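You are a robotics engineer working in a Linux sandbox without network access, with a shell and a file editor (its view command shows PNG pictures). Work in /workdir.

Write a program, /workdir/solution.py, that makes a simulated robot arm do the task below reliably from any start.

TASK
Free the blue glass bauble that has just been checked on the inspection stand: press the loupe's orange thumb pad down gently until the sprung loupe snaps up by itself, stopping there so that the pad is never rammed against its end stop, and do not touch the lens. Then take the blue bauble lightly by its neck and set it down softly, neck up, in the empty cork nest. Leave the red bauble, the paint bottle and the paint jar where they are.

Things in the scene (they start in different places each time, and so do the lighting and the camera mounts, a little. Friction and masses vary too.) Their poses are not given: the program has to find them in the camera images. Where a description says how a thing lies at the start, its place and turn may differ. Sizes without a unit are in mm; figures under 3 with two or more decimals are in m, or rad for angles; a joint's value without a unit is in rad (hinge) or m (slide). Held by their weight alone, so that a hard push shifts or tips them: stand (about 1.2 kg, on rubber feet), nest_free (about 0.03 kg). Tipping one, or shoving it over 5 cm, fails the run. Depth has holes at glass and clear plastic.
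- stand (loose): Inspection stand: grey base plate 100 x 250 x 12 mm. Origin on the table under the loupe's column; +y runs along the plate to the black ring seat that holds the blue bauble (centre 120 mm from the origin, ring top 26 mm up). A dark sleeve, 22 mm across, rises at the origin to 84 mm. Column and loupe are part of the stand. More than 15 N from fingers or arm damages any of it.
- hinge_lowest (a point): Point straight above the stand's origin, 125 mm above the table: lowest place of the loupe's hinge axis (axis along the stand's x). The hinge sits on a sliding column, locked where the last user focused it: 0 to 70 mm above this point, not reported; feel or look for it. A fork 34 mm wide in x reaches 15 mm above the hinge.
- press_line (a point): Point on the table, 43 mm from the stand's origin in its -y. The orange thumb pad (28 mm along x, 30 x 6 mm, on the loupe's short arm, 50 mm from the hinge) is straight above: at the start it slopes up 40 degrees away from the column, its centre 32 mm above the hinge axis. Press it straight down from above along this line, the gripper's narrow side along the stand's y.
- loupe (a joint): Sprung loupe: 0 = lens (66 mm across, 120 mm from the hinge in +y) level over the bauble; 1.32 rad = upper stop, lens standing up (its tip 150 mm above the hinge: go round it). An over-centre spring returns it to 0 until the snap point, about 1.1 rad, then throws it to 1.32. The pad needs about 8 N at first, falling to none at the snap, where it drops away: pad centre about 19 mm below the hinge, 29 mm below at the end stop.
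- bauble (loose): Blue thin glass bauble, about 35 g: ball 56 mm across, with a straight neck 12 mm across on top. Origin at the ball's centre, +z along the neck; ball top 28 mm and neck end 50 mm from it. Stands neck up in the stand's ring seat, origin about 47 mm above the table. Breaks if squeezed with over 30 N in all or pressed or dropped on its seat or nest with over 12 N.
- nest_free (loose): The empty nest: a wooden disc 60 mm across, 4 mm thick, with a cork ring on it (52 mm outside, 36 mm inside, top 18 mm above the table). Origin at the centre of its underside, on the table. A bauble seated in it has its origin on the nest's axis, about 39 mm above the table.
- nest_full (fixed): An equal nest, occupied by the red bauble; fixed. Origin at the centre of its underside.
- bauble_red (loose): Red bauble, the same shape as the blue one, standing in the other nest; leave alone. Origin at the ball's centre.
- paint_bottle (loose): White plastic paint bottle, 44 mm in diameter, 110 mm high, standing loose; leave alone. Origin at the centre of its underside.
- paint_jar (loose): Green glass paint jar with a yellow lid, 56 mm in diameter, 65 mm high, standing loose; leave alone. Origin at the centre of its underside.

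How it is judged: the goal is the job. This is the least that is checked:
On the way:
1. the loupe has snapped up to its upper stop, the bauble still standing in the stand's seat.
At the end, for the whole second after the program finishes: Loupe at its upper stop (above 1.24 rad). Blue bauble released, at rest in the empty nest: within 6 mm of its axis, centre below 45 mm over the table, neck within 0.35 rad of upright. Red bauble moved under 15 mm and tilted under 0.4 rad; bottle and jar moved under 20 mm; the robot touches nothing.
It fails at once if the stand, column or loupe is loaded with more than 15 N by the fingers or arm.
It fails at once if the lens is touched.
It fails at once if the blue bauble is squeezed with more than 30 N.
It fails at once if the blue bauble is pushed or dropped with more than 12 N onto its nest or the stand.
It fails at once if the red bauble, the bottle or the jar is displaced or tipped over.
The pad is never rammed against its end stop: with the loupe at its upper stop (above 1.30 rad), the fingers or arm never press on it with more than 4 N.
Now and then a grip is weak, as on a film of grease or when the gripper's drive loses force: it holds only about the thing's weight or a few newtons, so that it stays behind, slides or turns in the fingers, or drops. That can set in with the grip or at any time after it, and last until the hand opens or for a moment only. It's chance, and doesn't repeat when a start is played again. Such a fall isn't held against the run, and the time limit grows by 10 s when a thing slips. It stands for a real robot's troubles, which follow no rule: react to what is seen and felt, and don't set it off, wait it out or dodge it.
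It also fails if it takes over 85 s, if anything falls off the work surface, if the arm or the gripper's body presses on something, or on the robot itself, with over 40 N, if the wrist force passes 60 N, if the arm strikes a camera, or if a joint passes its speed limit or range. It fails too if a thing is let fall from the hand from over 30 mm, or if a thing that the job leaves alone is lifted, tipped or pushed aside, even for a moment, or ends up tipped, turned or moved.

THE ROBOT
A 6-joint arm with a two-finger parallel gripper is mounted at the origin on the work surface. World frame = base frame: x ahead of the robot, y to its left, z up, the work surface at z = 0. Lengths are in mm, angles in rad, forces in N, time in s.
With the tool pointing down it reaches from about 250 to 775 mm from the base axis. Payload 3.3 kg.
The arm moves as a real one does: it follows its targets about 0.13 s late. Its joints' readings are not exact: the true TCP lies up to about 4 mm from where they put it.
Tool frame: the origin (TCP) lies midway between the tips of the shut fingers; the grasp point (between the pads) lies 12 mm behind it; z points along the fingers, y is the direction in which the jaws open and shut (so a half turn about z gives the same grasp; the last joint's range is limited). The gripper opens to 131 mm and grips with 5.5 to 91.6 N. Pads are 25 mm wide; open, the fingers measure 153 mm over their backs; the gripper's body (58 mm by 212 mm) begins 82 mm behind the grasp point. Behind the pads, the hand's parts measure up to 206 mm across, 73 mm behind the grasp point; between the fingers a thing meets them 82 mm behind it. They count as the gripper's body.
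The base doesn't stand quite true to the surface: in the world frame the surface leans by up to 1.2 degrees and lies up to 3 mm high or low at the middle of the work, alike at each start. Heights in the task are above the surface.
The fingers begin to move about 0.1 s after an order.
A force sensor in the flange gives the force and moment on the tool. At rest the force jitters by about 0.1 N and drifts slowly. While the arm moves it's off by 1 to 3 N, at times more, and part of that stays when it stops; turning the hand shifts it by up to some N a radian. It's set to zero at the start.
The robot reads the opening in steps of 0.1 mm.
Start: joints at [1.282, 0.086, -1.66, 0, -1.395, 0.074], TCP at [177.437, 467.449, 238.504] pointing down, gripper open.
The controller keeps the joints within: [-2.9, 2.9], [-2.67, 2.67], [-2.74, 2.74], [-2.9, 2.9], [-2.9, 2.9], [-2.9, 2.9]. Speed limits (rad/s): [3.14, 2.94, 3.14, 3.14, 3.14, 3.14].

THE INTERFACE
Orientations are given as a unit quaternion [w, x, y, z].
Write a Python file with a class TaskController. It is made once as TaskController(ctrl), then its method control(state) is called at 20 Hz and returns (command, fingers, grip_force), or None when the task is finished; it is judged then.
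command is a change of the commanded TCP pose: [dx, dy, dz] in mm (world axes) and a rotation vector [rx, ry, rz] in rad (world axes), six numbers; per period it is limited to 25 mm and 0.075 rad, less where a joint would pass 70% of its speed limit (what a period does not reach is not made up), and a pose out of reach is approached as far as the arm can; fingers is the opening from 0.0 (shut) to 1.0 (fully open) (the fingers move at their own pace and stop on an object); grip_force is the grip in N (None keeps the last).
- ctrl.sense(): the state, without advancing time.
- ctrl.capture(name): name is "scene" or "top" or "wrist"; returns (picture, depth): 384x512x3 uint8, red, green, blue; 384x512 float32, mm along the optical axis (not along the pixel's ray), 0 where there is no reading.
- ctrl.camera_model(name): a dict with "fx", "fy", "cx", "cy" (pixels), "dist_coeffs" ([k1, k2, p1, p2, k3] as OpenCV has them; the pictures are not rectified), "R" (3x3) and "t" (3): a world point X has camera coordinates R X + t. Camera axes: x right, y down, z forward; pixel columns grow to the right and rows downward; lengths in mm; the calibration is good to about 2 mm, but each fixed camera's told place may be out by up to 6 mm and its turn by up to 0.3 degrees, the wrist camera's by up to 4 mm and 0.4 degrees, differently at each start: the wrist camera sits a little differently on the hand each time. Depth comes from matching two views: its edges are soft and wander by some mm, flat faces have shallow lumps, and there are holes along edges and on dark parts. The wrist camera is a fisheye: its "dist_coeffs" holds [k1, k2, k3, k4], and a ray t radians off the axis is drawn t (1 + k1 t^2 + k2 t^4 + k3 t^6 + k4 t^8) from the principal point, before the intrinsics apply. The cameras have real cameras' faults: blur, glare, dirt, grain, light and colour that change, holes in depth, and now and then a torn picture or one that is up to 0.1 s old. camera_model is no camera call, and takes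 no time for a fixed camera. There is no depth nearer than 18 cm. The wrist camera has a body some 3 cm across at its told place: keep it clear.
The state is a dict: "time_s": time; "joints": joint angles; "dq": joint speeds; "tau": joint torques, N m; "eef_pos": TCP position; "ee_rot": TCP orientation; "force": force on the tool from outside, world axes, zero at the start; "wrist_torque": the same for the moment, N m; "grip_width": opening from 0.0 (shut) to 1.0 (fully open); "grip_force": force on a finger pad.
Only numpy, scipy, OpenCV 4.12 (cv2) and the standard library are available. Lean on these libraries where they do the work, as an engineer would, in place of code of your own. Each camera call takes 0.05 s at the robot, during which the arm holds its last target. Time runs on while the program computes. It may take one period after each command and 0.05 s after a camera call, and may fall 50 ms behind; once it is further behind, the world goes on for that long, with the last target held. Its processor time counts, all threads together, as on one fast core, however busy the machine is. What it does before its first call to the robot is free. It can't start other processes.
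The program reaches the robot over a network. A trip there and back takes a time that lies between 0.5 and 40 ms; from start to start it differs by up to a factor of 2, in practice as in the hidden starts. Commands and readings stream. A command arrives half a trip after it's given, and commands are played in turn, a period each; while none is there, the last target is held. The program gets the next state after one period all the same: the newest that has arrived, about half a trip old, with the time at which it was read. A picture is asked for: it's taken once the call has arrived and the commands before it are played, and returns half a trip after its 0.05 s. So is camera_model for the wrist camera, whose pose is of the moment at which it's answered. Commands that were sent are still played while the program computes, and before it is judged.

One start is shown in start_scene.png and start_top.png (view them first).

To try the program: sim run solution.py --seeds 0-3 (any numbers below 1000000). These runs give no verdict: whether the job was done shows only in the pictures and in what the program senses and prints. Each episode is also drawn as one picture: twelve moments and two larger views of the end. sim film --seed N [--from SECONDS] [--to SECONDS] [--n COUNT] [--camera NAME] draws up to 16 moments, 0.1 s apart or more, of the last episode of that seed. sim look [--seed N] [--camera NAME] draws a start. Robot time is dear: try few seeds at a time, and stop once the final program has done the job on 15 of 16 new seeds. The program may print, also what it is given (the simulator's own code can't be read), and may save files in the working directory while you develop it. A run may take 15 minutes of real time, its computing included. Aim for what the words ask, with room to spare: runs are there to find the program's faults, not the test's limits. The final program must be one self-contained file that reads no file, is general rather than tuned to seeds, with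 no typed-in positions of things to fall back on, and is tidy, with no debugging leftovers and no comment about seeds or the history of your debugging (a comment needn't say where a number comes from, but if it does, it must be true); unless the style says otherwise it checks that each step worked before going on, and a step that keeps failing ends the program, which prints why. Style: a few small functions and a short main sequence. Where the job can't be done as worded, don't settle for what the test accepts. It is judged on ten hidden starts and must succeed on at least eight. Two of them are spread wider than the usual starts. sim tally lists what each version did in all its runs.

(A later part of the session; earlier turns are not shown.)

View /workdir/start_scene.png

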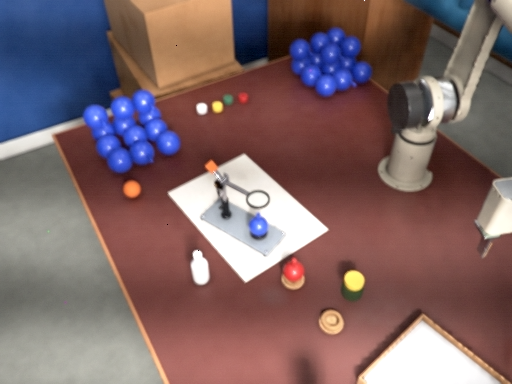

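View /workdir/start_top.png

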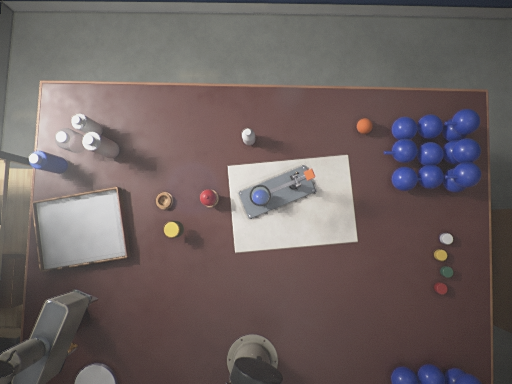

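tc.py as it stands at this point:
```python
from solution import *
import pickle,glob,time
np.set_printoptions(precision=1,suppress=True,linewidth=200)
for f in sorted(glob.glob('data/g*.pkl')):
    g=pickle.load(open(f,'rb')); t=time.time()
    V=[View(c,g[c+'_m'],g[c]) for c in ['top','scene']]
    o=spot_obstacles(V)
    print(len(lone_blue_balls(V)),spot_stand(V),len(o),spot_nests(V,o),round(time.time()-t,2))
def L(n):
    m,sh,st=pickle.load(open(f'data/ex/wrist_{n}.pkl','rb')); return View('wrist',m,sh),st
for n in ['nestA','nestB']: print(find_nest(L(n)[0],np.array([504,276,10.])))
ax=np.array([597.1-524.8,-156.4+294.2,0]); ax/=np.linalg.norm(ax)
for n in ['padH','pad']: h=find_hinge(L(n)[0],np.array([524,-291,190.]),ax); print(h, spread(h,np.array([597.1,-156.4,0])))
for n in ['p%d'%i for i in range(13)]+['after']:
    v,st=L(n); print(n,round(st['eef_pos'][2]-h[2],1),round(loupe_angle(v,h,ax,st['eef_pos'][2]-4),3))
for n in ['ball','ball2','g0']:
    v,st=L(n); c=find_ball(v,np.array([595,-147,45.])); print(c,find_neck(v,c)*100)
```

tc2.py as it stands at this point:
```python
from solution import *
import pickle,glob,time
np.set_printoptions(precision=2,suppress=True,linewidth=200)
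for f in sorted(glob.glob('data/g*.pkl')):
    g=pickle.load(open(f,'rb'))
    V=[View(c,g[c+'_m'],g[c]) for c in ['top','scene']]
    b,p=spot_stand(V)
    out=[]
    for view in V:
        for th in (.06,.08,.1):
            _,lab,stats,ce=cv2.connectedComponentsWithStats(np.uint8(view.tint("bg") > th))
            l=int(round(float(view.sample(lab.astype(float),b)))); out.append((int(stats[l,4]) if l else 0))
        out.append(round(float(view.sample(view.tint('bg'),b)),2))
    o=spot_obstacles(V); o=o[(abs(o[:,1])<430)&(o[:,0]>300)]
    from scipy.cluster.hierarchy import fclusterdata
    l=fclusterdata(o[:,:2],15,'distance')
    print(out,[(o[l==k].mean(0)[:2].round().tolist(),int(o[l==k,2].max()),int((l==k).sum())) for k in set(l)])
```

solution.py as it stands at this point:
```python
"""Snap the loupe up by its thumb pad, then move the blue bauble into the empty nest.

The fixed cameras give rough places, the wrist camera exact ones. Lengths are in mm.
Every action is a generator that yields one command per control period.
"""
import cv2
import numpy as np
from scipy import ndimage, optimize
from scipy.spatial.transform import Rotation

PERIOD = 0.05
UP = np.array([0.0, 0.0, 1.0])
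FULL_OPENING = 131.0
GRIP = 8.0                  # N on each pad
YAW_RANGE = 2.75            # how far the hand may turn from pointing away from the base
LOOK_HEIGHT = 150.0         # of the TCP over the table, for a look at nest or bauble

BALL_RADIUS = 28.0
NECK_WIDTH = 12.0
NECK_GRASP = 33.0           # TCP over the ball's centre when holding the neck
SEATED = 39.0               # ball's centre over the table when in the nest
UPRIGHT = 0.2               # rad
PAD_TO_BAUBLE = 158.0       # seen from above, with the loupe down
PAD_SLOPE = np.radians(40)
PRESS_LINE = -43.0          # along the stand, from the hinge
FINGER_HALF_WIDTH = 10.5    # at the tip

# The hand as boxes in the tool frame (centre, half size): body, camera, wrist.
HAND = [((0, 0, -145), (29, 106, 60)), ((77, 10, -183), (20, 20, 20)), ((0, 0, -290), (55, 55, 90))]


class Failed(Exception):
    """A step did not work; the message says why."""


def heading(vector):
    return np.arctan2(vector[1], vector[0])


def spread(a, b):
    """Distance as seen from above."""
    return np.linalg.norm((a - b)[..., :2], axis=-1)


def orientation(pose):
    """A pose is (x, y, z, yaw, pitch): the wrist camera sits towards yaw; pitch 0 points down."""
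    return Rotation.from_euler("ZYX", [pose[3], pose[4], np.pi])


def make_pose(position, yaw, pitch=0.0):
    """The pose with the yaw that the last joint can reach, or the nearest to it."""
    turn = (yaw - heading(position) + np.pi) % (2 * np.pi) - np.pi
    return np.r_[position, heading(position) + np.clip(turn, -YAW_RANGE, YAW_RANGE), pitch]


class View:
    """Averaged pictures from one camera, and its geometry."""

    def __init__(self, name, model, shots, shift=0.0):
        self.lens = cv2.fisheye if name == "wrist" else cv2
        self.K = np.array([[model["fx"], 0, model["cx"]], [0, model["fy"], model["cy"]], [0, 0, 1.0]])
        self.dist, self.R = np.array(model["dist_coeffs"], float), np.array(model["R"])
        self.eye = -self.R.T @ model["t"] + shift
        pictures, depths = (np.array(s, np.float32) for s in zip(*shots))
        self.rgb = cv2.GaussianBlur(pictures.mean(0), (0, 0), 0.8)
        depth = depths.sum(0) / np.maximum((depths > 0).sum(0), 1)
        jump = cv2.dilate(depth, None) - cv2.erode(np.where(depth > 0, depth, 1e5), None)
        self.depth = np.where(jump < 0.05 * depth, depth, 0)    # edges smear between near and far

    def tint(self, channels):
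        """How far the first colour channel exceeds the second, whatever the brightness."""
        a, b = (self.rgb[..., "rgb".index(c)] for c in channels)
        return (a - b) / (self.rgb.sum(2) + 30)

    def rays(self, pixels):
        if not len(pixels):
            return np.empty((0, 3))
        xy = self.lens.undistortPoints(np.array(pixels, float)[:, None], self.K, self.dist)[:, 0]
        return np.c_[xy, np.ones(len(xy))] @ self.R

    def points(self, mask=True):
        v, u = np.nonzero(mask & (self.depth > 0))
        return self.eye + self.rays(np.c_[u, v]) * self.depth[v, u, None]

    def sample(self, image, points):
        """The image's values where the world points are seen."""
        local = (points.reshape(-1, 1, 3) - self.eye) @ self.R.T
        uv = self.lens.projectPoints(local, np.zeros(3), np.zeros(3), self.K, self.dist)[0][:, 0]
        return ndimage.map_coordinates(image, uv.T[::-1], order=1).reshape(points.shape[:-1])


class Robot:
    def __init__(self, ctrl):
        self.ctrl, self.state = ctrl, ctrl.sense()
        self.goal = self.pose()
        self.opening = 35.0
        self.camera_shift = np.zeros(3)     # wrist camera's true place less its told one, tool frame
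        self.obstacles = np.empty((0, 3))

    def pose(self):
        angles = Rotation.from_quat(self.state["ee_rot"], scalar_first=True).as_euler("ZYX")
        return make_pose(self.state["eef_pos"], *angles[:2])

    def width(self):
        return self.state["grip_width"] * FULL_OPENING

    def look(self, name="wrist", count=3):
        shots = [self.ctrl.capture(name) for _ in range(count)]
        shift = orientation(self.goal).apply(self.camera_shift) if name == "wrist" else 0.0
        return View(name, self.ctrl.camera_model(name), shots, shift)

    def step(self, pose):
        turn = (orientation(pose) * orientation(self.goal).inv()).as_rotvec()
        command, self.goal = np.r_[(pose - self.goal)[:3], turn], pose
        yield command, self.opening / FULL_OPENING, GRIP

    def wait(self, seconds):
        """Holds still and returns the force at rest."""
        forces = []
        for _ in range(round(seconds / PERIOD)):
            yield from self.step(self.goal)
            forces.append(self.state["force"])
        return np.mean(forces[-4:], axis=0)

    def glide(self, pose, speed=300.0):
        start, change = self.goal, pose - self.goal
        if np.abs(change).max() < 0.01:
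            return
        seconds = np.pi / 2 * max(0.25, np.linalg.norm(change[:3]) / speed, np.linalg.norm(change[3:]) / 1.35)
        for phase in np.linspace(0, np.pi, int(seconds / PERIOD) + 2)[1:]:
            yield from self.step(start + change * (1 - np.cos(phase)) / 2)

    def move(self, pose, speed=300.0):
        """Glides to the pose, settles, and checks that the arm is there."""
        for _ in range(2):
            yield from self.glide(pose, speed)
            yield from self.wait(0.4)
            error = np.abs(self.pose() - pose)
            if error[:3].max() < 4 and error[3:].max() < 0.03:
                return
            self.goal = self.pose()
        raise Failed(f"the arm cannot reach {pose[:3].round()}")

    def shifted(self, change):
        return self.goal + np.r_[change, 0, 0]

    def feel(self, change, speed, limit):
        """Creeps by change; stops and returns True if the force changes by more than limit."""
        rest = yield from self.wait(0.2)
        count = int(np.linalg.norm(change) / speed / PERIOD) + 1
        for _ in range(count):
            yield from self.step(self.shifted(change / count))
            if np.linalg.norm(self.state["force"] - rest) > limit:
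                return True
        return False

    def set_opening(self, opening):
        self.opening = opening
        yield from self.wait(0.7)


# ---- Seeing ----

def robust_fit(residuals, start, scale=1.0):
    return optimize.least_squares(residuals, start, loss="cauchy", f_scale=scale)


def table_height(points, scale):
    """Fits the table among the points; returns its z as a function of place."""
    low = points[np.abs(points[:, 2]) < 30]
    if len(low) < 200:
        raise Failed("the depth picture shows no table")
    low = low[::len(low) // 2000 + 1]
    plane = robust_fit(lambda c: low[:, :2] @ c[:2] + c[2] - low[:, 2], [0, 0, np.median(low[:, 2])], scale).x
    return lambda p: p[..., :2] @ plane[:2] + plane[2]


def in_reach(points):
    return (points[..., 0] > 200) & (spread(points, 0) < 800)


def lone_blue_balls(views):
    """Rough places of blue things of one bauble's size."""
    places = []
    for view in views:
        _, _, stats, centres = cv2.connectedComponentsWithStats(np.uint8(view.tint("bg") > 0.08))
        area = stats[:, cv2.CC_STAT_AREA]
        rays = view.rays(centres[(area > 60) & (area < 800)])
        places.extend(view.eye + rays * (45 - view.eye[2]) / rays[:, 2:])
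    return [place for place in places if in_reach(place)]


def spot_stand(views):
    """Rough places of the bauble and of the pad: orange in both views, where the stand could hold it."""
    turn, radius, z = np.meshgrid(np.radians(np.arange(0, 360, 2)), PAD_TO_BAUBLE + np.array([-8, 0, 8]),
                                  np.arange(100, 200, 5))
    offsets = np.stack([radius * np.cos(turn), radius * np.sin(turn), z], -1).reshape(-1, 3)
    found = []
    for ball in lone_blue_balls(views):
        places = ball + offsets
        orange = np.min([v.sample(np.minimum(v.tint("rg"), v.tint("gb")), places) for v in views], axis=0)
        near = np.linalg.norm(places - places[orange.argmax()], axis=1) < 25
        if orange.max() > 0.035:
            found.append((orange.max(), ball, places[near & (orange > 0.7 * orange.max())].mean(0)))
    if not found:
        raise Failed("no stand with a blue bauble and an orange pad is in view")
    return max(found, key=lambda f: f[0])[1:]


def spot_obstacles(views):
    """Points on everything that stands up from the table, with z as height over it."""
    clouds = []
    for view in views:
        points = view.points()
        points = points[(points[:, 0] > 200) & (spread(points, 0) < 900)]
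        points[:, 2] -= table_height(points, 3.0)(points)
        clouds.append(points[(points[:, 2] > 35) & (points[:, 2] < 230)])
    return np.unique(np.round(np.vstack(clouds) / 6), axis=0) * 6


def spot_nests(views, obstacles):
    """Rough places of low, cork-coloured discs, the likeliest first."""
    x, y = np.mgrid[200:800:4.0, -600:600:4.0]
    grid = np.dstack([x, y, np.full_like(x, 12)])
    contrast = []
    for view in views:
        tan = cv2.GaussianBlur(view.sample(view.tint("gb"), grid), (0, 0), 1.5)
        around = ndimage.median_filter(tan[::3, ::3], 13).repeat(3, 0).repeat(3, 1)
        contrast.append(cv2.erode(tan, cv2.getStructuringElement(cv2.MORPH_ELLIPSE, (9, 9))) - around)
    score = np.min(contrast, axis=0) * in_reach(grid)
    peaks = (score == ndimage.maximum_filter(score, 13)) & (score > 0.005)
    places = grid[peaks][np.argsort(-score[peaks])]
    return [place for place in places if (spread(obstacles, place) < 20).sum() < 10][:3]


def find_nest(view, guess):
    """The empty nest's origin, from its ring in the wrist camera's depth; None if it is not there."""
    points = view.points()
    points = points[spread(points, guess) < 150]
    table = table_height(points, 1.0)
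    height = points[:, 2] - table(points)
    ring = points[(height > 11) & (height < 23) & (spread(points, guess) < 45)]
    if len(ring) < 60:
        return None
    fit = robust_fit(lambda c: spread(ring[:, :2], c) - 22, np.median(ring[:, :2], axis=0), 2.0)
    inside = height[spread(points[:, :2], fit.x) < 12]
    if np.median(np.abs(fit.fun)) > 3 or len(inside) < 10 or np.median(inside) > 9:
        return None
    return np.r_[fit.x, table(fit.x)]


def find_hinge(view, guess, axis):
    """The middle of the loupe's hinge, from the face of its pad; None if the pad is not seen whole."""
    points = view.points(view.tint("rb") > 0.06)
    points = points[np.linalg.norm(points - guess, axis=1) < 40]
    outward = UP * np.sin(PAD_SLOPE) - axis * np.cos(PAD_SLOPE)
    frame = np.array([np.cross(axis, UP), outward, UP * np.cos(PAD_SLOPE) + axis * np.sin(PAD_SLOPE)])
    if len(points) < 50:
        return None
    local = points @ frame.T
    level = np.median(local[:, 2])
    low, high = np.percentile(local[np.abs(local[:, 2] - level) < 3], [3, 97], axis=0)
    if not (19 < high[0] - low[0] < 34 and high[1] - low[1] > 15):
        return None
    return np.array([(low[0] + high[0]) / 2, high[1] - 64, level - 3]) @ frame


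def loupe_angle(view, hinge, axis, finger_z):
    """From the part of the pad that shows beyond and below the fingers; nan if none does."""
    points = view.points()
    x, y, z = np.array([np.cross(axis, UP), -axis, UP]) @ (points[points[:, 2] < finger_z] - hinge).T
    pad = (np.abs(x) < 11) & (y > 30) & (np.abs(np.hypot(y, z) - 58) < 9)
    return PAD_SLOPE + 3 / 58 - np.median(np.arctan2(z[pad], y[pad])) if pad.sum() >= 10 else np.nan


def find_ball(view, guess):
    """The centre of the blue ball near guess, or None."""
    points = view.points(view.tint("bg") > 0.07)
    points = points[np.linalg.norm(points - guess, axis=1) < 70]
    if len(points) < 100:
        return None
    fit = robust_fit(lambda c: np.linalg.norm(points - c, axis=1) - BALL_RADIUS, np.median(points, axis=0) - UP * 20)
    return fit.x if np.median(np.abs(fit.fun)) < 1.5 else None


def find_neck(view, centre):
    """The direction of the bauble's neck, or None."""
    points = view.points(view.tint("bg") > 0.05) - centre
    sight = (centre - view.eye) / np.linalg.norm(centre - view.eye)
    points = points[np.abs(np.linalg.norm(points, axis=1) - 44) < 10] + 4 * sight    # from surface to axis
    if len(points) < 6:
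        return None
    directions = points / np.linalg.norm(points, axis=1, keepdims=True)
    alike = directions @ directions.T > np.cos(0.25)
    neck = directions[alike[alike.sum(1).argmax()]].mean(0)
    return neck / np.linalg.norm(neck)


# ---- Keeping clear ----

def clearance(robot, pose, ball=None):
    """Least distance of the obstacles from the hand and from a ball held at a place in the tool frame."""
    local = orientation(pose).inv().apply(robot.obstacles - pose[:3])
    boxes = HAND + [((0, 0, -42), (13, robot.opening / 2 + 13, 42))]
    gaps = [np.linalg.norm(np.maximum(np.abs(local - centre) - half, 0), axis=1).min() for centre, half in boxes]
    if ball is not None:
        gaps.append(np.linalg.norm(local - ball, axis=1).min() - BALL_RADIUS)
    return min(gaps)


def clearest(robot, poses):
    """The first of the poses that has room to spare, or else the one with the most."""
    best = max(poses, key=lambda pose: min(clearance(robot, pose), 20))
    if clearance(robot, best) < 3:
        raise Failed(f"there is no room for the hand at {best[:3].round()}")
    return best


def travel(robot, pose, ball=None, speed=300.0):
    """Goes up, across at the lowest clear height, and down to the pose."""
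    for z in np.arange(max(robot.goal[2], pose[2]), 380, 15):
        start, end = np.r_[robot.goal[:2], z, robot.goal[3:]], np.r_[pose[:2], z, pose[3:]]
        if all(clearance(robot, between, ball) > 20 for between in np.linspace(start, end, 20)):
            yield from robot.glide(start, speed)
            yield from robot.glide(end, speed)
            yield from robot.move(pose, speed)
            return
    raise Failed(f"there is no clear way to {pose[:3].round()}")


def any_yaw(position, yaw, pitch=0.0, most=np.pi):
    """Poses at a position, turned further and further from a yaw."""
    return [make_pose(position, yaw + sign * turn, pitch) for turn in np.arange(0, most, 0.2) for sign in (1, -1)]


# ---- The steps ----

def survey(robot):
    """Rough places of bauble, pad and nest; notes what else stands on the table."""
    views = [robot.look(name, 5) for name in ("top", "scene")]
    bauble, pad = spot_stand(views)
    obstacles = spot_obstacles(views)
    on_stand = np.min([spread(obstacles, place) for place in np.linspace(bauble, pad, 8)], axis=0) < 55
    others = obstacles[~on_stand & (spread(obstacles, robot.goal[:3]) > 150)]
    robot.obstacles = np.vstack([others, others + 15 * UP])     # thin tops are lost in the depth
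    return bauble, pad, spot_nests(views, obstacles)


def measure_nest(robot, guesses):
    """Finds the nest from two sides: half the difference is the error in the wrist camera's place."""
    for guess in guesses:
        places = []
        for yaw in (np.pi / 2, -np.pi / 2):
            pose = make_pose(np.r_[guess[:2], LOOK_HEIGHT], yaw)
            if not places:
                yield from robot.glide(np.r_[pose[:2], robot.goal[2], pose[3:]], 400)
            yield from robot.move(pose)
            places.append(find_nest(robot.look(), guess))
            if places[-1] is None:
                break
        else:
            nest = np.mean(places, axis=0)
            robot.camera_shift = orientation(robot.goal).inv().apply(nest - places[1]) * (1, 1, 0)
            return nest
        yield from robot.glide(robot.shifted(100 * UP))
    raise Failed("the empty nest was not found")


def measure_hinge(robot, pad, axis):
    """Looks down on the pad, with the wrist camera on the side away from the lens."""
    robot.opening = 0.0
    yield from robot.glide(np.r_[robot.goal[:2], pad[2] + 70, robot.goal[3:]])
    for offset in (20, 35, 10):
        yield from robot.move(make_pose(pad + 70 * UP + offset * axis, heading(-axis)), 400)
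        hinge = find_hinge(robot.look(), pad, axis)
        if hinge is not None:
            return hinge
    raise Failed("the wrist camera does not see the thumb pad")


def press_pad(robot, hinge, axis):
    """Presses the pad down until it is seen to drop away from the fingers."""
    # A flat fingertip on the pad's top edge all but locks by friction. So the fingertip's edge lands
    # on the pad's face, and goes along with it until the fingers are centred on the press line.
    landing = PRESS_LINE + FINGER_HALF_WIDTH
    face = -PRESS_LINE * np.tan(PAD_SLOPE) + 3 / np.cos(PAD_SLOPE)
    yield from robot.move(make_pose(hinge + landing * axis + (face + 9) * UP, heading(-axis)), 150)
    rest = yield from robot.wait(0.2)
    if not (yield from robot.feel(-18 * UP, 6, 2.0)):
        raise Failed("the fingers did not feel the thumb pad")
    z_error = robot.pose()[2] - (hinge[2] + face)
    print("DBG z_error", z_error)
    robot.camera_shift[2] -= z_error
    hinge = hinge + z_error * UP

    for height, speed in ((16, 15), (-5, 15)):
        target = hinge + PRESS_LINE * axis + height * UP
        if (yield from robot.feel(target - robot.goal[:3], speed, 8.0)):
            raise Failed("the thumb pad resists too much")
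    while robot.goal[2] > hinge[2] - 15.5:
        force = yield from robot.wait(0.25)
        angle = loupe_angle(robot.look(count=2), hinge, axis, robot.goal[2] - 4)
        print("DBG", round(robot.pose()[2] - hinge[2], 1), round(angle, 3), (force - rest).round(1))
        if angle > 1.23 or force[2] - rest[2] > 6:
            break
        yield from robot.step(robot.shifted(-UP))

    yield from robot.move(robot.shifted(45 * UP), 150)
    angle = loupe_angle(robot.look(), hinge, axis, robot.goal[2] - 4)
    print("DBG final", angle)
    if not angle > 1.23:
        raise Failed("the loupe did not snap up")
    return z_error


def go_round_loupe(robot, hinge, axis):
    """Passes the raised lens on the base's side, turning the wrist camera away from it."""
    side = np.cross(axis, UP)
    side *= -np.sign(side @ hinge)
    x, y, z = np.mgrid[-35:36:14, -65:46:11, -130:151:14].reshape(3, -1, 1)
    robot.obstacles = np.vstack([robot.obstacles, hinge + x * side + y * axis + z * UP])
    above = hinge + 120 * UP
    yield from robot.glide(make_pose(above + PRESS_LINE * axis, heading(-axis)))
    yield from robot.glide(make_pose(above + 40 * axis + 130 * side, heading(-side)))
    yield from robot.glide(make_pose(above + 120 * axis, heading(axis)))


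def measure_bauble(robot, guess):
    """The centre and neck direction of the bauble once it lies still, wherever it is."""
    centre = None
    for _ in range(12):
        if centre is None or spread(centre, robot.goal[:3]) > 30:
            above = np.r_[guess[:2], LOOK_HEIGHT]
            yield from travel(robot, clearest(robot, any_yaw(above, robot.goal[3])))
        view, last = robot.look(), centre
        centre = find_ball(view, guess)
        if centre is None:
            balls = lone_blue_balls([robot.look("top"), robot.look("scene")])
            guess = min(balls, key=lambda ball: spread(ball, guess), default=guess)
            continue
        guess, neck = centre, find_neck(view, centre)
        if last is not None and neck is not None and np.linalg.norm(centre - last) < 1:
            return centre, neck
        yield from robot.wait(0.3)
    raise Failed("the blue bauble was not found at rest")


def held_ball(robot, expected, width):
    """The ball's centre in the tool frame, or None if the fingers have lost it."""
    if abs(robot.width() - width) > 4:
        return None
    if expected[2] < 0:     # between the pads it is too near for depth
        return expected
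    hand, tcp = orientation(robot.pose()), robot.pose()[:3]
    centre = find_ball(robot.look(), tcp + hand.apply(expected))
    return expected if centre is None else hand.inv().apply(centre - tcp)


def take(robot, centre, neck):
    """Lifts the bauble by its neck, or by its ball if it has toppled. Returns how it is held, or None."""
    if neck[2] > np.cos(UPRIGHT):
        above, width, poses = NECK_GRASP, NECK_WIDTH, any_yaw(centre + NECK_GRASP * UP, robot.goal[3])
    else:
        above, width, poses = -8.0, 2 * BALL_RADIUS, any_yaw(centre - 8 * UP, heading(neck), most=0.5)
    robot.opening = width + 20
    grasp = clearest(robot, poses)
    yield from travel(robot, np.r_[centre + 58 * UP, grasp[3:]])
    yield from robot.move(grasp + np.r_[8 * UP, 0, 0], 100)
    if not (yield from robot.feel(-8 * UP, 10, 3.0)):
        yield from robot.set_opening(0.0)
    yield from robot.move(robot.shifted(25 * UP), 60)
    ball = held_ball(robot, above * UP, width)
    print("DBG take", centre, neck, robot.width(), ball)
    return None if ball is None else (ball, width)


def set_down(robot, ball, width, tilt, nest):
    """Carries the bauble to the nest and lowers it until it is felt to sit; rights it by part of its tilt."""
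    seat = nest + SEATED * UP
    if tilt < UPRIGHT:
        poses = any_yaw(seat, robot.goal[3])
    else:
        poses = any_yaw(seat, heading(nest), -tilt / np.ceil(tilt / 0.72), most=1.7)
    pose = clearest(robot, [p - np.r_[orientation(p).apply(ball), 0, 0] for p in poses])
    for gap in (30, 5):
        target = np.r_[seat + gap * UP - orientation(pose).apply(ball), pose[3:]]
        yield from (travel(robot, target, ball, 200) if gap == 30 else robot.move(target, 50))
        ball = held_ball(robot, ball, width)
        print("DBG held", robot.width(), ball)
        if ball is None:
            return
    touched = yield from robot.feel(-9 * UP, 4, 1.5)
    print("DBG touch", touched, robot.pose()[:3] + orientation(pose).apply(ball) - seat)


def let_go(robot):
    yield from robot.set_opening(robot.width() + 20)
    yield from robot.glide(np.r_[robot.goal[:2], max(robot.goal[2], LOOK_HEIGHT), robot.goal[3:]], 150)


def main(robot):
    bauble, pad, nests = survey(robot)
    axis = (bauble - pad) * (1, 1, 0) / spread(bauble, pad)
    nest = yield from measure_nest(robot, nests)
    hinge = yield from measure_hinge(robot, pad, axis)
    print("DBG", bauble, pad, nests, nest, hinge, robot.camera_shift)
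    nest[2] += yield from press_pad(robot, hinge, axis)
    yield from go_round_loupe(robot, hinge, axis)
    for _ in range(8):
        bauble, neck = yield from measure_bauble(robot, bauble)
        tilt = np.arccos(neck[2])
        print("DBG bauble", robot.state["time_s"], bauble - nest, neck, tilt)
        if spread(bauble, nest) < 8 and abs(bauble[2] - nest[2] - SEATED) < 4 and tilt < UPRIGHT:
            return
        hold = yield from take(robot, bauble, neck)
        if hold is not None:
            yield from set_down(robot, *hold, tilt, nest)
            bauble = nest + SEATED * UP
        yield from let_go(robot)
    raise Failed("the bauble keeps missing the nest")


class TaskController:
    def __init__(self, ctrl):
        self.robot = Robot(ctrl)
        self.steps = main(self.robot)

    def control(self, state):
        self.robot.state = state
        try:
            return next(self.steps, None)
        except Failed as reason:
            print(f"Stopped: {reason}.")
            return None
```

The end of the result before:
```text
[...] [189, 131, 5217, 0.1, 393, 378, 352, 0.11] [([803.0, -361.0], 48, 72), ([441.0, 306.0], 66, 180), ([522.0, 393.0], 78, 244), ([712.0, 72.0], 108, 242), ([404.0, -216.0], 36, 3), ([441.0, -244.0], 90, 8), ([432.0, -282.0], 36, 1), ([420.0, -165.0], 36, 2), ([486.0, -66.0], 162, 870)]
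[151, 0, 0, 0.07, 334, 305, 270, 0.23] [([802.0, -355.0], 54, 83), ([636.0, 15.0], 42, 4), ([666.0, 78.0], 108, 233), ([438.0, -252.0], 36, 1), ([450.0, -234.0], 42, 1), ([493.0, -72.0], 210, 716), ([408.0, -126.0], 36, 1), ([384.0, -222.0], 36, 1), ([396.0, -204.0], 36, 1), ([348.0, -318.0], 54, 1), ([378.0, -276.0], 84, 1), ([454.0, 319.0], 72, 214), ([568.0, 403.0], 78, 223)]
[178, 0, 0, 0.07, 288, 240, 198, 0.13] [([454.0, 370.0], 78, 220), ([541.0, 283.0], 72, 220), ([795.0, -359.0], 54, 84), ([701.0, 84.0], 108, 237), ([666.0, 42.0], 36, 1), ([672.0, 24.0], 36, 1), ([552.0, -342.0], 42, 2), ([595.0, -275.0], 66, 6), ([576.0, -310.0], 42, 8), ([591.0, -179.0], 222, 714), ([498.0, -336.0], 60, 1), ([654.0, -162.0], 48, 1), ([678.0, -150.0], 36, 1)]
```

```bash
cd /workdir; python3 - <<'E'
s=open('solution.py').read()
a=s.index("def in_reach"); b=s.index("def spot_stand")
s=s[:a]+'''def spot(views, channels, z, combine, percentile):
    """Rough places at height z where a patch of a tint stands out from a ring round it, the clearest first."""
    x, y = np.mgrid[120:880:5.0, -680:680:5.0]
    grid = np.dstack([x, y, np.full_like(x, z)])
    ring = cv2.circle(np.zeros((29, 29), np.uint8), (14, 14), 14, 1)
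    contrast = []
    for view in views:
        tint = cv2.GaussianBlur(view.sample(view.tint(channels), grid), (0, 0), 1.2)
        core = cv2.erode(tint, cv2.getStructuringElement(cv2.MORPH_ELLIPSE, (7, 7)))
        contrast.append(core - ndimage.percentile_filter(tint, percentile, footprint=ring))
    score = cv2.GaussianBlur(combine(contrast, axis=0), (0, 0), 1.0) * ((x > 200) & (np.hypot(x, y) < 790))
    peaks = (score == ndimage.maximum_filter(score, 15)) & (score > 0.006)
    print("DBG spot", channels, np.sort(score[peaks])[::-1][:5].round(3).tolist())
    return grid[peaks][np.argsort(-score[peaks])]


def spot_blue_balls(views):
    return spot(views, "bg", 45, np.mean, 95)[:3]


'''+s[b:]
a=s.index("def spot_nests"); b=s.index("def find_nest")
s=s[:a]+'''def spot_nests(views, obstacles):
    """Rough places of cork-coloured discs with nothing standing on them."""
    places = spot(views, "gb", 12, np.min, 55)
    return [place for place in places if (spread(obstacles, place) < 20).sum() < 10][:3]


'''+s[b:]
s=s.replace("lone_blue_balls","spot_blue_balls")
s=s.replace('''        jump = cv2.dilate(depth, None) - cv2.erode(np.where(depth > 0, depth, 1e5), None)
''','''        jump = cv2.dilate(depths.max(0), None) - cv2.erode(np.where(depths > 0, depths, 1e5).min(0), None)
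''')
s=s.replace('''    return np.unique(np.round(np.vstack(clouds) / 6), axis=0) * 6
''','''    points = np.unique(np.round(np.vstack(clouds) / 6), axis=0) * 6
    return points[spatial.KDTree(points).query_ball_point(points, 13, return_length=True) >= 7]
''').replace("import ndimage, optimize","import ndimage, optimize, spatial")
open('solution.py','w').write(s)
E
python3 tc.py; sed -i '/for th in/,/l=int/d' tc2.py; python3 tc2.py | grep -v DBG
```

```text
[0.08, 0.14] [([797.0, -354.0], 54, 87), ([566.0, -210.0], 198, 406), ([415.0, 249.0], 72, 177), ([611.0, 269.0], 78, 204), ([705.0, 127.0], 108, 208)]
[0.09, 0.19] [([802.0, -353.0], 54, 97), ([401.0, 295.0], 66, 198), ([543.0, -13.0], 204, 529), ([612.0, 274.0], 78, 238), ([696.0, 169.0], 108, 226)]
[0.09, 0.2] [([795.0, -353.0], 54, 100), ([610.0, -144.0], 180, 527), ([731.0, 141.0], 108, 238), ([519.0, 242.0], 78, 217), ([395.0, 301.0], 66, 169)]
[0.07, 0.23] [([803.0, -355.0], 54, 95), ([428.0, 287.0], 66, 174), ([518.0, 198.0], 84, 246), ([731.0, 80.0], 108, 214), ([566.0, -132.0], 216, 494), ([522.0, -96.0], 48, 1)]
[0.05, 0.15] [([794.0, -352.0], 54, 96), ([705.0, 97.0], 108, 217), ([635.0, -69.0], 222, 441), ([484.0, 346.0], 66, 166), ([641.0, 316.0], 78, 222)]
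[0.1, 0.15] [([803.0, -361.0], 48, 69), ([442.0, 307.0], 66, 166), ([523.0, 394.0], 78, 226), ([714.0, 75.0], 108, 208), ([489.0, -68.0], 162, 602)]
[0.07, 0.21] [([803.0, -355.0], 54, 81), ([455.0, 319.0], 66, 192), ([568.0, 404.0], 78, 222), ([666.0, 81.0], 108, 202), ([494.0, -70.0], 210, 438)]
[0.08, 0.14] [([795.0, -359.0], 54, 82), ([455.0, 370.0], 78, 216), ([541.0, 285.0], 72, 183), ([701.0, 87.0], 108, 196), ([591.0, -177.0], 222, 434)]
Traceback (most recent call last):
  File "/workdir/tc.py", line 8, in <module>
    print(len(lone_blue_balls(V)),spot_stand(V),len(o),spot_nests(V,o),round(time.time()-t,2))
              ^^^^^^^^^^^^^^^
NameError: name 'lone_blue_balls' is not defined. Did you mean: 'spot_blue_balls'?
```

```bash
cd /workdir; sed -i 's/len(lone_blue_balls(V)),//' tc.py; python3 tc.py
```

```text
DBG spot bg [0.07400000095367432]
DBG spot gb [0.07000000029802322, 0.0560000017285347, 0.01899999938905239]
(array([ 595., -150.,   45.]), array([ 526.4, -292. ,  196.2])) 3061 [array([ 365., -620.,   12.]), array([500., 280.,  12.])] 0.47
DBG spot bg [0.07199999690055847]
DBG spot gb [0.05700000002980232, 0.050999999046325684, 0.04600000008940697]
(array([530.,  75.,  45.]), array([551.6, -83.3, 185.8])) 3382 [array([ 370., -610.,   12.]), array([485., 250.,  12.])] 0.45
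DBG spot bg [0.09600000083446503]
DBG spot gb [0.07400000095367432, 0.06400000303983688, 0.04600000008940697]
(array([610., -65.,  45.]), array([ 613.7, -220.6,  191.5])) 3327 [array([ 370., -615.,   12.]), array([630., 265.,  12.])] 0.44
DBG spot bg [0.11400000005960464]
DBG spot gb [0.0820000022649765, 0.0689999982714653, 0.04899999871850014]
(array([540., -65.,  45.]), array([ 588.8, -218.7,  190.2])) 3270 [array([ 370., -625.,   12.]), array([515., 330.,  12.])] 0.43
DBG spot bg [0.07500000298023224]
DBG spot gb [0.07500000298023224, 0.06300000101327896, 0.052000001072883606, 0.010999999940395355]
(array([665., -15.,  45.]), array([ 589.5, -155.6,  236.2])) 3089 [array([ 365., -615.,   12.]), array([430., 270.,  12.]), array([ 310., -635.,   12.])] 0.45
DBG spot bg [0.10300000011920929]
DBG spot gb [0.06400000303983688, 0.04600000008940697, 0.04100000113248825]
(array([500.,   5.,  45.]), array([ 471.7, -146.1,  178.7])) 3119 [array([ 370., -615.,   12.]), array([480., 230.,  12.])] 0.44
DBG spot bg [0.09200000017881393]
DBG spot gb [0.07500000298023224, 0.04899999871850014, 0.039000000804662704]
(array([510.,   0.,  45.]), array([ 465.2, -150.8,  209.6])) 3200 [array([ 370., -620.,   12.]), array([450., 145.,  12.])] 0.43
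DBG spot bg [0.07900000363588333]
DBG spot gb [0.05400000140070915, 0.052000001072883606, 0.03700000047683716, 0.008999999612569809]
(array([ 620., -110.,   45.]), array([ 554.4, -252.7,  212.2])) 3177 [array([ 370., -615.,   12.]), array([425., 235.,  12.]), array([ 315., -635.,   12.])] 0.39
[507.4 275.2   3.7]
[505.7 276.7   4.1]
[ 545.4 -259.1  160.2] 114.9479344171317
[ 544.2 -259.4  161.3] 115.83852837014481
p0 2.7 nan
p1 1.3 nan
p2 -0.2 nan
p3 -1.7 nan
p4 -3.3 0.881
p5 -4.8 0.924
p6 -6.3 0.978
p7 -7.8 1.027
p8 -9.4 1.079
p9 -10.8 1.322
p10 -12.3 1.32
p11 -13.8 1.319
p12 -15.3 1.322
after 32.8 1.314
[ 596.9 -156.2   46.1] [  0.4   0.1 100. ]
[ 597.3 -156.3   46.4] [  1.2  -0.2 100. ]
[ 597.4 -156.    46.2] [  0.6   2.  100. ]
```

```bash
cd /workdir; python3 - <<'E'
s=open('solution.py').read()
s=s.replace('''    def tint(self, channels):
        """How far the first colour channel exceeds the second, whatever the brightness."""
        a, b = (self.rgb[..., "rgb".index(c)] for c in channels)
        return (a - b) / (self.rgb.sum(2) + 30)

''','')
s=s.replace('''        self.rgb = cv2.GaussianBlur(pictures.mean(0), (0, 0), 0.8)
''','''        rgb = cv2.GaussianBlur(pictures.mean(0), (0, 0), 0.8)
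        r, g, b = rgb.transpose(2, 0, 1) / (rgb.sum(2) + 30)
        self.tint = {"blue": b - g, "warm": r - b, "orange": np.minimum(g - b, 3 * (r - g) - (g - b))}
''')
s=s.replace('view.tint(channels)','view.tint[colour]').replace('channels','colour').replace('"bg", 45','"blue", 45').replace('"gb", 12','"orange", 12')
s=s.replace('view.tint("bg")','view.tint["blue"]').replace('view.tint("rb")','view.tint["warm"]').replace('np.minimum(v.tint("rg"), v.tint("gb"))','v.tint["orange"]')
s=s.replace("PAD_TO_BAUBLE + np.array([-8, 0, 8])","PAD_TO_BAUBLE + np.arange(-18, 19, 6)").replace("np.arange(100, 200, 5)","np.arange(85, 215, 6)")
s=s.replace("axis=1) < 25\n        if orange","axis=1) < 60\n        if orange").replace("0.7 * orange","0.6 * orange")
s=s.replace("        if orange.max() > 0.035:","        print('DBG orange', orange.max())\n        if orange.max() > 0.03:")
s=s.replace("np.sort(score[peaks])[::-1][:5].round(3).tolist()","(np.sort(score[peaks])[::-1][:5]*1000).round()")
open('solution.py','w').write(s)
E
python3 tc.py | head -32
```

```text
DBG spot blue [74.]
DBG orange 0.10251229
DBG spot orange [21. 11.]
(array([ 595., -150.,   45.]), array([ 525.4, -292.6,  196.2])) 3061 [array([500., 280.,  12.]), array([ 370., -680.,   12.])] 0.44
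DBG spot blue [72.]
DBG orange 0.077548936
DBG spot orange [47.]
(array([530.,  75.,  45.]), array([552.6, -82.3, 189.4])) 3382 [array([485., 250.,  12.])] 0.44
DBG spot blue [96.]
DBG orange 0.067428365
DBG spot orange [46.]
(array([610., -65.,  45.]), array([ 617.7, -226.1,  173.5])) 3327 [array([630., 265.,  12.])] 0.39
DBG spot blue [114.]
DBG orange 0.07440102
DBG spot orange [49.]
(array([540., -65.,  45.]), array([ 585.9, -219.1,  202.8])) 3270 [array([515., 330.,  12.])] 0.42
DBG spot blue [75.]
DBG orange 0.06336662
DBG spot orange [52.]
(array([665., -15.,  45.]), array([ 591.6, -151.6,  233.1])) 3089 [array([430., 270.,  12.])] 0.43
DBG spot blue [103.]
DBG orange 0.05533851
DBG spot orange [46.]
(array([500.,   5.,  45.]), array([ 470.2, -148. ,  179.4])) 3119 [array([480., 230.,  12.])] 0.35
DBG spot blue [92.]
DBG orange 0.12033363
DBG spot orange [41.  6.]
(array([510.,   0.,  45.]), array([ 464.7, -150.4,  206.2])) 3200 [array([450., 140.,  12.]), array([ 385., -680.,   12.])] 0.3
DBG spot blue [79.]
DBG orange 0.09092663
DBG spot orange [37.]
(array([ 620., -110.,   45.]), array([ 554.5, -253. ,  210.9])) 3177 [array([425., 235.,  12.])] 0.31
```

```bash
cd /workdir; df -h . | tail -1; python3 - <<'E'
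s=open('solution.py').read()
s=s.replace("points = points[np.linalg.norm(points - guess, axis=1) < 40]","points = points[(spread(points, guess) < 40) & (np.abs(points[:, 2] - guess[2]) < 45)]")
open('solution.py','w').write(s)
E
cat > dev_tail.py <<'E'

import pickle, os
np.set_printoptions(precision=2,suppress=True,linewidth=200)
_TC=TaskController
class TaskController(_TC):
    def __init__(s,ctrl):
        super().__init__(ctrl); s.log=[]; s.n=0
        s.dir='/workdir/data/r%d'%int(abs(ctrl.camera_model('top')['t'][0])*1000); os.makedirs(s.dir,exist_ok=True)
        for f in os.listdir(s.dir): os.remove(s.dir+'/'+f)
        print(s.dir)
        init=View.__init__
        def rec(v,name,model,shots,shift=0.0):
            pickle.dump((model,shots,s.robot.state,shift),open(f'{s.dir}/{name}_{s.n:02d}.pkl','wb')); s.n+=1
            init(v,name,model,shots,shift)
        View.__init__=rec
    def control(s,st):
        s.log.append((st,s.robot.goal))
        out=super().control(st)
        if out is None or len(s.log)%100==0: pickle.dump(s.log,open(s.dir+'/log.pkl','wb'))
        return out
E
cat > go.sh <<'E'
cat solution.py dev_tail.py $2 > dev.py; sim run dev.py --seeds $1 --film
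E
sh go.sh 0-2
```

```text
/dev/vda        252G  2.0G   80G   3% /
seed 0: ran (45.08 s, 0.25 s of it while the program computed)
  peaks (forces smoothed over 0.04 s; joint_speed as a share of its limit): {'wrist_N': 4.43, 'joint_speed': 0.42}
  printed:
    /workdir/data/r34611
    DBG spot blue [76.]
    DBG orange 0.09200794
    DBG spot orange [21. 11.]
    DBG [ 595. -150.   45.] [ 524.99 -293.12  195.33] [array([500., 280.,  12.]), array([ 365., -680.,   12.])] [506.77 275.84   3.86] [ 544.25 -260.51  161.16] [ 0.89 -0.79  0.  ]
    DBG z_error -1.1555817836485005
    DBG -4.7 0.947 [0.6 0.3 1.7]
    DBG -5.6 0.978 [0.1 0.5 1.7]
    DBG -6.7 1.014 [0.3 0.1 1. ]
    DBG -7.7 1.044 [-0.1 -0.2  0.6]
    DBG -8.7 1.077 [-0.2 -0.1  0.4]
    DBG -9.7 1.185 [-0.1 -0.2  0.3]
    DBG -10.7 1.323 [ 0.1 -0.2  0. ]
    DBG final 1.3167408129341869
    DBG bauble 27.9917 [  89.94 -430.68   42.3 ] [0.01 0.02 1.  ] 0.02746412535050793
    DBG take [ 596.7  -154.84   45.01] [0.01 0.02 1.  ] 11.665970422320477 [-0.21  0.73 33.2 ]
    DBG held 11.665970422320477 [-0.28  0.49 33.12]
    DBG held 11.665970422320477 [-0.37  0.39 33.1 ]
    DBG touch True [-0.01  0.26  1.14]
    DBG bauble 43.6167 [-0.22 -1.31 38.8 ] [-0.02 -0.09  1.  ] 0.08916505222635446
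seed 1: ran (41.69 s, 0.23 s of it while the program computed)
  peaks (forces smoothed over 0.04 s; joint_speed as a share of its limit): {'wrist_N': 4.31, 'joint_speed': 0.42}
  printed:
    /workdir/data/r48388
    DBG spot blue [72.]
    DBG orange 0.076979876
    DBG spot orange [47.]
    DBG [530.  75.  45.] [552.6  -82.33 189.41] [array([485., 250.,  12.])] [488.67 243.44   1.46] [547.21 -50.15 160.84] [0.74 2.32 0.  ]
    DBG z_error 1.1814129718708841
    DBG -4.8 0.937 [0.1 0.2 1.4]
    DBG -5.6 0.966 [-0.5  0.3  1.2]
    DBG -6.7 0.999 [-0.2  0.2  0.8]
    DBG -7.7 1.033 [-0.1  0.4  0.7]
    DBG -8.7 1.068 [ 0.  -0.1  0.2]
    DBG -9.6 1.198 [-0.1 -0.5  0. ]
    DBG -10.6 1.312 [-0.3 -0.5 -0.1]
    DBG final 1.3103915106659052
    DBG bauble 26.5083 [  40.91 -176.23   45.53] [-0.01  0.07  1.  ] 0.07042681765682189
    DBG take [529.59  67.21  48.16] [-0.01  0.07  1.  ] 11.665970422320477 [-0.05 -0.   32.75]
    DBG held 11.665970422320477 [-0.21 -0.36 33.13]
    DBG held 11.665970422320477 [-0.15 -0.2  32.78]
    DBG touch True [0.34 0.26 0.84]
    DBG bauble 40.225 [ 0.68 -2.2  39.21] [-0.01 -0.12  0.99] 0.1189521206350147
seed 2: ran (43.16 s, 0.28 s of it while the program computed)
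  peaks (forces smoothed over 0.04 s; joint_speed as a share of its limit): {'wrist_N': 4.65, 'joint_speed': 0.42}
  printed:
    /workdir/data/r390
    DBG spot blue [96.]
    DBG orange 0.06394872
    DBG spot orange [44.]
    DBG [610. -65.  45.] [ 617.88 -225.67  174.13] [array([630., 265.,  12.])] [630.93 260.31   2.7 ] [ 616.04 -189.13  141.56] [ 1.06 -1.26  0.  ]
    DBG z_error -0.8802490455807686
    DBG -4.9 0.968 [0.3 0.  1.3]
    DBG -5.5 0.992 [-0.5  0.5  1.3]
    DBG -6.7 1.027 [-0.2  0.5  0.8]
    DBG -7.7 1.059 [-0.3  0.2  0.6]
    DBG -8.7 1.111 [-0.4 -0.2  0.2]
    DBG -9.6 1.316 [-0.2 -0.2  0. ]
    DBG final 1.3114305112686455
    DBG bauble 27.3167 [ -17.69 -331.52   43.68] [-0.03  0.05  1.  ] 0.05964124751484689
    DBG take [613.24 -71.2   45.51] [-0.03  0.05  1.  ] 11.665970422320477 [-0.69 -0.09 33.23]
    DBG held 11.665970422320477 [-0.93 -0.19 33.17]
    DBG held 11.665970422320477 [-0.86 -0.26 33.34]
    DBG touch True [0.09 0.31 1.  ]
    DBG bauble 41.6917 [ 0.64 -1.76 38.46] [-0.01 -0.11  0.99] 0.10637218426949367
seed 0 drawn, picture: /workdir/pics/film_14_0.png
seed 1 drawn, picture: /workdir/pics/film_14_1.png
seed 2 drawn, picture: /workdir/pics/film_14_2.png
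3 run
```

```bash
cd /workdir; cat > lib.py <<'E'
from solution import *
import pickle,glob,sys
np.set_printoptions(precision=2,suppress=True,linewidth=200)
def L(f,noshift=False):
    m,sh,st,shift=pickle.load(open(f,'rb')); v=View(f.split('/')[-1].split('_')[0],m,sh,0. if noshift else shift); v.st=st; v.raw=np.mean([s[0] for s in sh],0).astype(np.uint8); return v
def files(d): return sorted(glob.glob(f'data/{d}/wrist_*.pkl'))
E
cat > an3.py <<'E'
from lib import *
rows=[]
for d,nest in [('r34611',[506.77,275.84,3.86]),('r48388',[488.67,243.44,1.46]),('r390',[630.93,260.31,2.7])]:
    nest=np.array(nest); F=files(d); T=[]
    for f in F[:2]+F[-4:-1]:
        v=L(f,True); p=v.points(); p=p[spread(p,nest)<150]; t=table_height(p,1.); h=p[:,2]-t(p); k=spread(p,nest)<40
        im=np.zeros((360,360,3),np.uint8)
        for a,hh in zip(p[k]-nest,h[k]):
            c=cv2.applyColorMap(np.uint8([[np.clip(hh/22*255,0,255)]]),cv2.COLORMAP_TURBO)[0,0].tolist()
            cv2.circle(im,(int(180-a[1]*4.5),int(180-a[0]*4.5)),2,c,-1)
        for r in (18,26,30): cv2.circle(im,(180,180),int(r*4.5),(255,255,255))
        T.append(im); print(f,v.st['eef_pos'],v.st['joints'],find_nest(v,nest),find_ball(v,nest+UP*50))
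    rows.append(np.hstack(T))
    v=L(F[4],True); R=Rotation.from_quat(v.st['ee_rot'],scalar_first=True).as_matrix(); q=(v.points()-v.st['eef_pos'])@R
    v=L(F[-6-3],True); R=Rotation.from_quat(v.st['ee_rot'],scalar_first=True).as_matrix(); q=(v.points()-v.st['eef_pos'])@R
    q=q[(np.linalg.norm(q,axis=1)<25)&(q[:,2]<3)]; print('finger',len(q),np.percentile(q,[5,50,95],axis=0))
cv2.imwrite('pics/t.png',np.vstack(rows))
E
python3 an3.py
```

View /workdir/pics/t.png

```text
data/r34611/wrist_02.pkl [500.76 280.57 152.08] [ 0.58  0.32 -1.57  0.   -1.24 -1.  ] [507.55 274.95   3.55] None
data/r34611/wrist_03.pkl [499.97 280.09 149.79] [ 0.57  0.32 -1.57  0.   -1.24  2.15] [505.98 276.73   4.17] None
data/r34611/wrist_16.pkl [506.28 276.58 105.03] [ 0.56  0.38 -1.61  0.   -1.16 -0.55] None [506.91 274.97  73.07]
data/r34611/wrist_17.pkl [506.58 276.61  80.35] [ 0.56  0.4  -1.63  0.   -1.11 -0.55] None [507.09 274.99  48.4 ]
data/r34611/wrist_18.pkl [506.89 275.98 150.33] [ 0.56  0.33 -1.56  0.   -1.25 -0.55] None [506.8  273.26  42.49]
finger 20 [[  8.35  -5.79 -12.26]
 [  9.72  -0.39 -11.07]
 [ 10.76   7.05  -9.46]]
data/r48388/wrist_02.pkl [485.8  250.56 152.06] [ 0.54  0.26 -1.65  0.   -1.23 -1.03] [486.35 242.7    1.17] None
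data/r48388/wrist_03.pkl [484.99 250.08 149.84] [ 0.54  0.26 -1.66  0.   -1.23  2.12] [491.03 244.18   1.74] None
data/r48388/wrist_16.pkl [488.94 243.88 104.94] [ 0.53  0.3  -1.7   0.   -1.13 -1.18] None [486.42 242.59  70.62]
data/r48388/wrist_17.pkl [489.19 243.89  80.29] [ 0.53  0.33 -1.72  0.   -1.08 -1.18] None [486.82 242.66  46.33]
data/r48388/wrist_18.pkl [488.96 243.77 150.61] [ 0.53  0.26 -1.66  0.   -1.23 -1.18] None [487.19 240.18  40.63]
finger 33 [[  8.83  -9.32 -12.01]
 [ 10.02  -2.54 -10.07]
 [ 10.72   3.83  -5.52]]
data/r390/wrist_02.pkl [630.77 265.44 152.28] [ 0.45  0.6  -1.19  0.   -1.35 -1.12] [632.19 259.26   2.38] None
data/r390/wrist_03.pkl [629.99 265.07 149.64] [ 0.45  0.6  -1.19  0.   -1.35  2.02] [629.67 261.31   3.05] None
data/r390/wrist_15.pkl [631.13 260.93 104.57] [ 0.45  0.63 -1.24  0.   -1.26 -1.17] None [632.29 259.03  72.28]
data/r390/wrist_16.pkl [631.24 261.52  79.52] [ 0.45  0.65 -1.27  0.   -1.22 -1.17] None [632.33 259.69  47.06]
data/r390/wrist_17.pkl [631.15 261.48 150.88] [ 0.45  0.6  -1.19  0.   -1.35 -1.17] None [632.58 257.42  41.14]
finger 37 [[  8.05  -5.52 -14.14]
 [  9.51   1.74 -12.37]
 [ 10.45   7.32  -9.32]]
```

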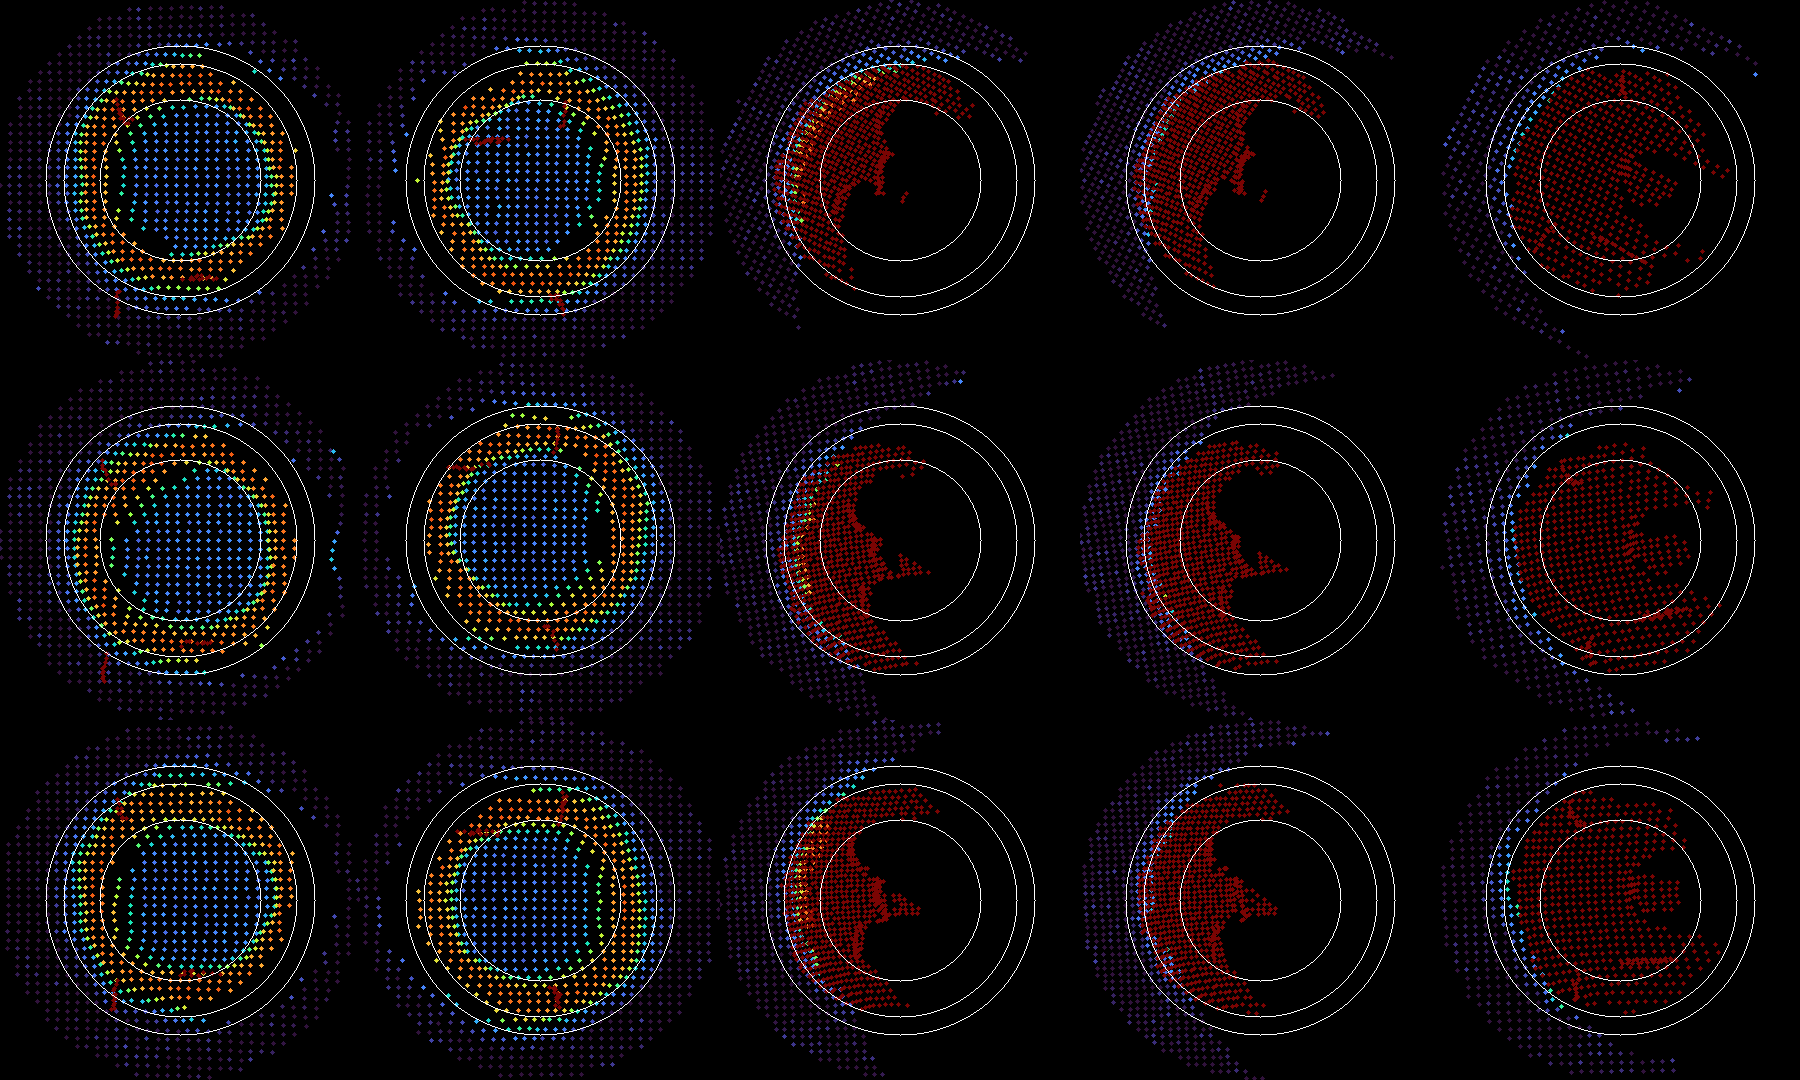

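```bash
cd /workdir; cat > an3.py <<'E'
from lib import *
for d,nest in [('r34611',[506.77,275.84,3.86]),('r48388',[488.67,243.44,1.46]),('r390',[630.93,260.31,2.7])]:
    nest=np.array(nest); F=files(d)
    b=find_ball(L(F[-2],True),nest+UP*40); print(d,b)
    for f in F[:2]:
        v=L(f,True); p=v.points(); p=p[spread(p,nest)<150]; t=table_height(p,1.); h=p[:,2]-t(p); k=spread(p,nest)<40
        out=[]
        for lo in (8,11,14,15.5,16.5):
            ring=p[k&(h>lo)&(h<23)]
            x=robust_fit(lambda c: spread(ring[:, :2], c) - 22, np.median(ring[:, :2], axis=0), 2.0).x
            r=ring-v.eye; r=v.eye+r*((t(ring)+18-v.eye[2])/r[:,2])[:,None]
            x2=robust_fit(lambda c: spread(r[:, :2], c) - 22, x, 2.0).x
            out.append(f'{len(ring)} {x-b[:2]} {x2-b[:2]}')
        print(' | '.join(out))
E
python3 an3.py
```

```text
r34611 [506.8  273.26  42.49]
269 [0.54 2.21] [0.6 2.7] | 221 [0.75 1.69] [0.8  2.05] | 184 [0.79 1.31] [0.84 1.68] | 138 [0.71 1.01] [0.75 1.35] | 77 [0.7 0.8] [0.71 1.04]
270 [-0.86  3.06] [-0.96  2.67] | 239 [-0.82  3.48] [-0.92  3.1 ] | 182 [-0.84  4.14] [-0.92  3.76] | 133 [-0.79  4.44] [-0.85  4.13] | 73 [-0.78  4.5 ] [-0.81  4.29]
r48388 [487.19 240.18  40.63]
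265 [-0.62  2.9 ] [-0.6   3.21] | 225 [-0.84  2.52] [-0.8   2.85] | 177 [-0.65  1.87] [-0.6   2.22] | 134 [-0.94  1.58] [-0.89  1.91] | 79 [-0.89  1.38] [-0.88  1.63]
285 [3.83 3.51] [3.74 3.25] | 244 [3.84 4.01] [3.76 3.73] | 196 [3.74 4.47] [3.67 4.18] | 153 [4.06 4.69] [3.99 4.4 ] | 102 [4.24 4.55] [4.19 4.33]
r390 [632.58 257.42  41.14]
277 [-0.25  2.33] [-0.23  2.87] | 232 [-0.39  1.83] [-0.37  2.28] | 179 [-0.42  1.2 ] [-0.39  1.6 ] | 132 [-0.6   0.86] [-0.55  1.21] | 66 [-0.49  0.47] [-0.48  0.72]
308 [-2.94  3.49] [-2.9   3.18] | 260 [-2.91  3.89] [-2.89  3.55] | 193 [-2.61  4.48] [-2.61  4.12] | 146 [-2.78  4.56] [-2.79  4.21] | 65 [-2.51  4.82] [-2.53  4.61]
```

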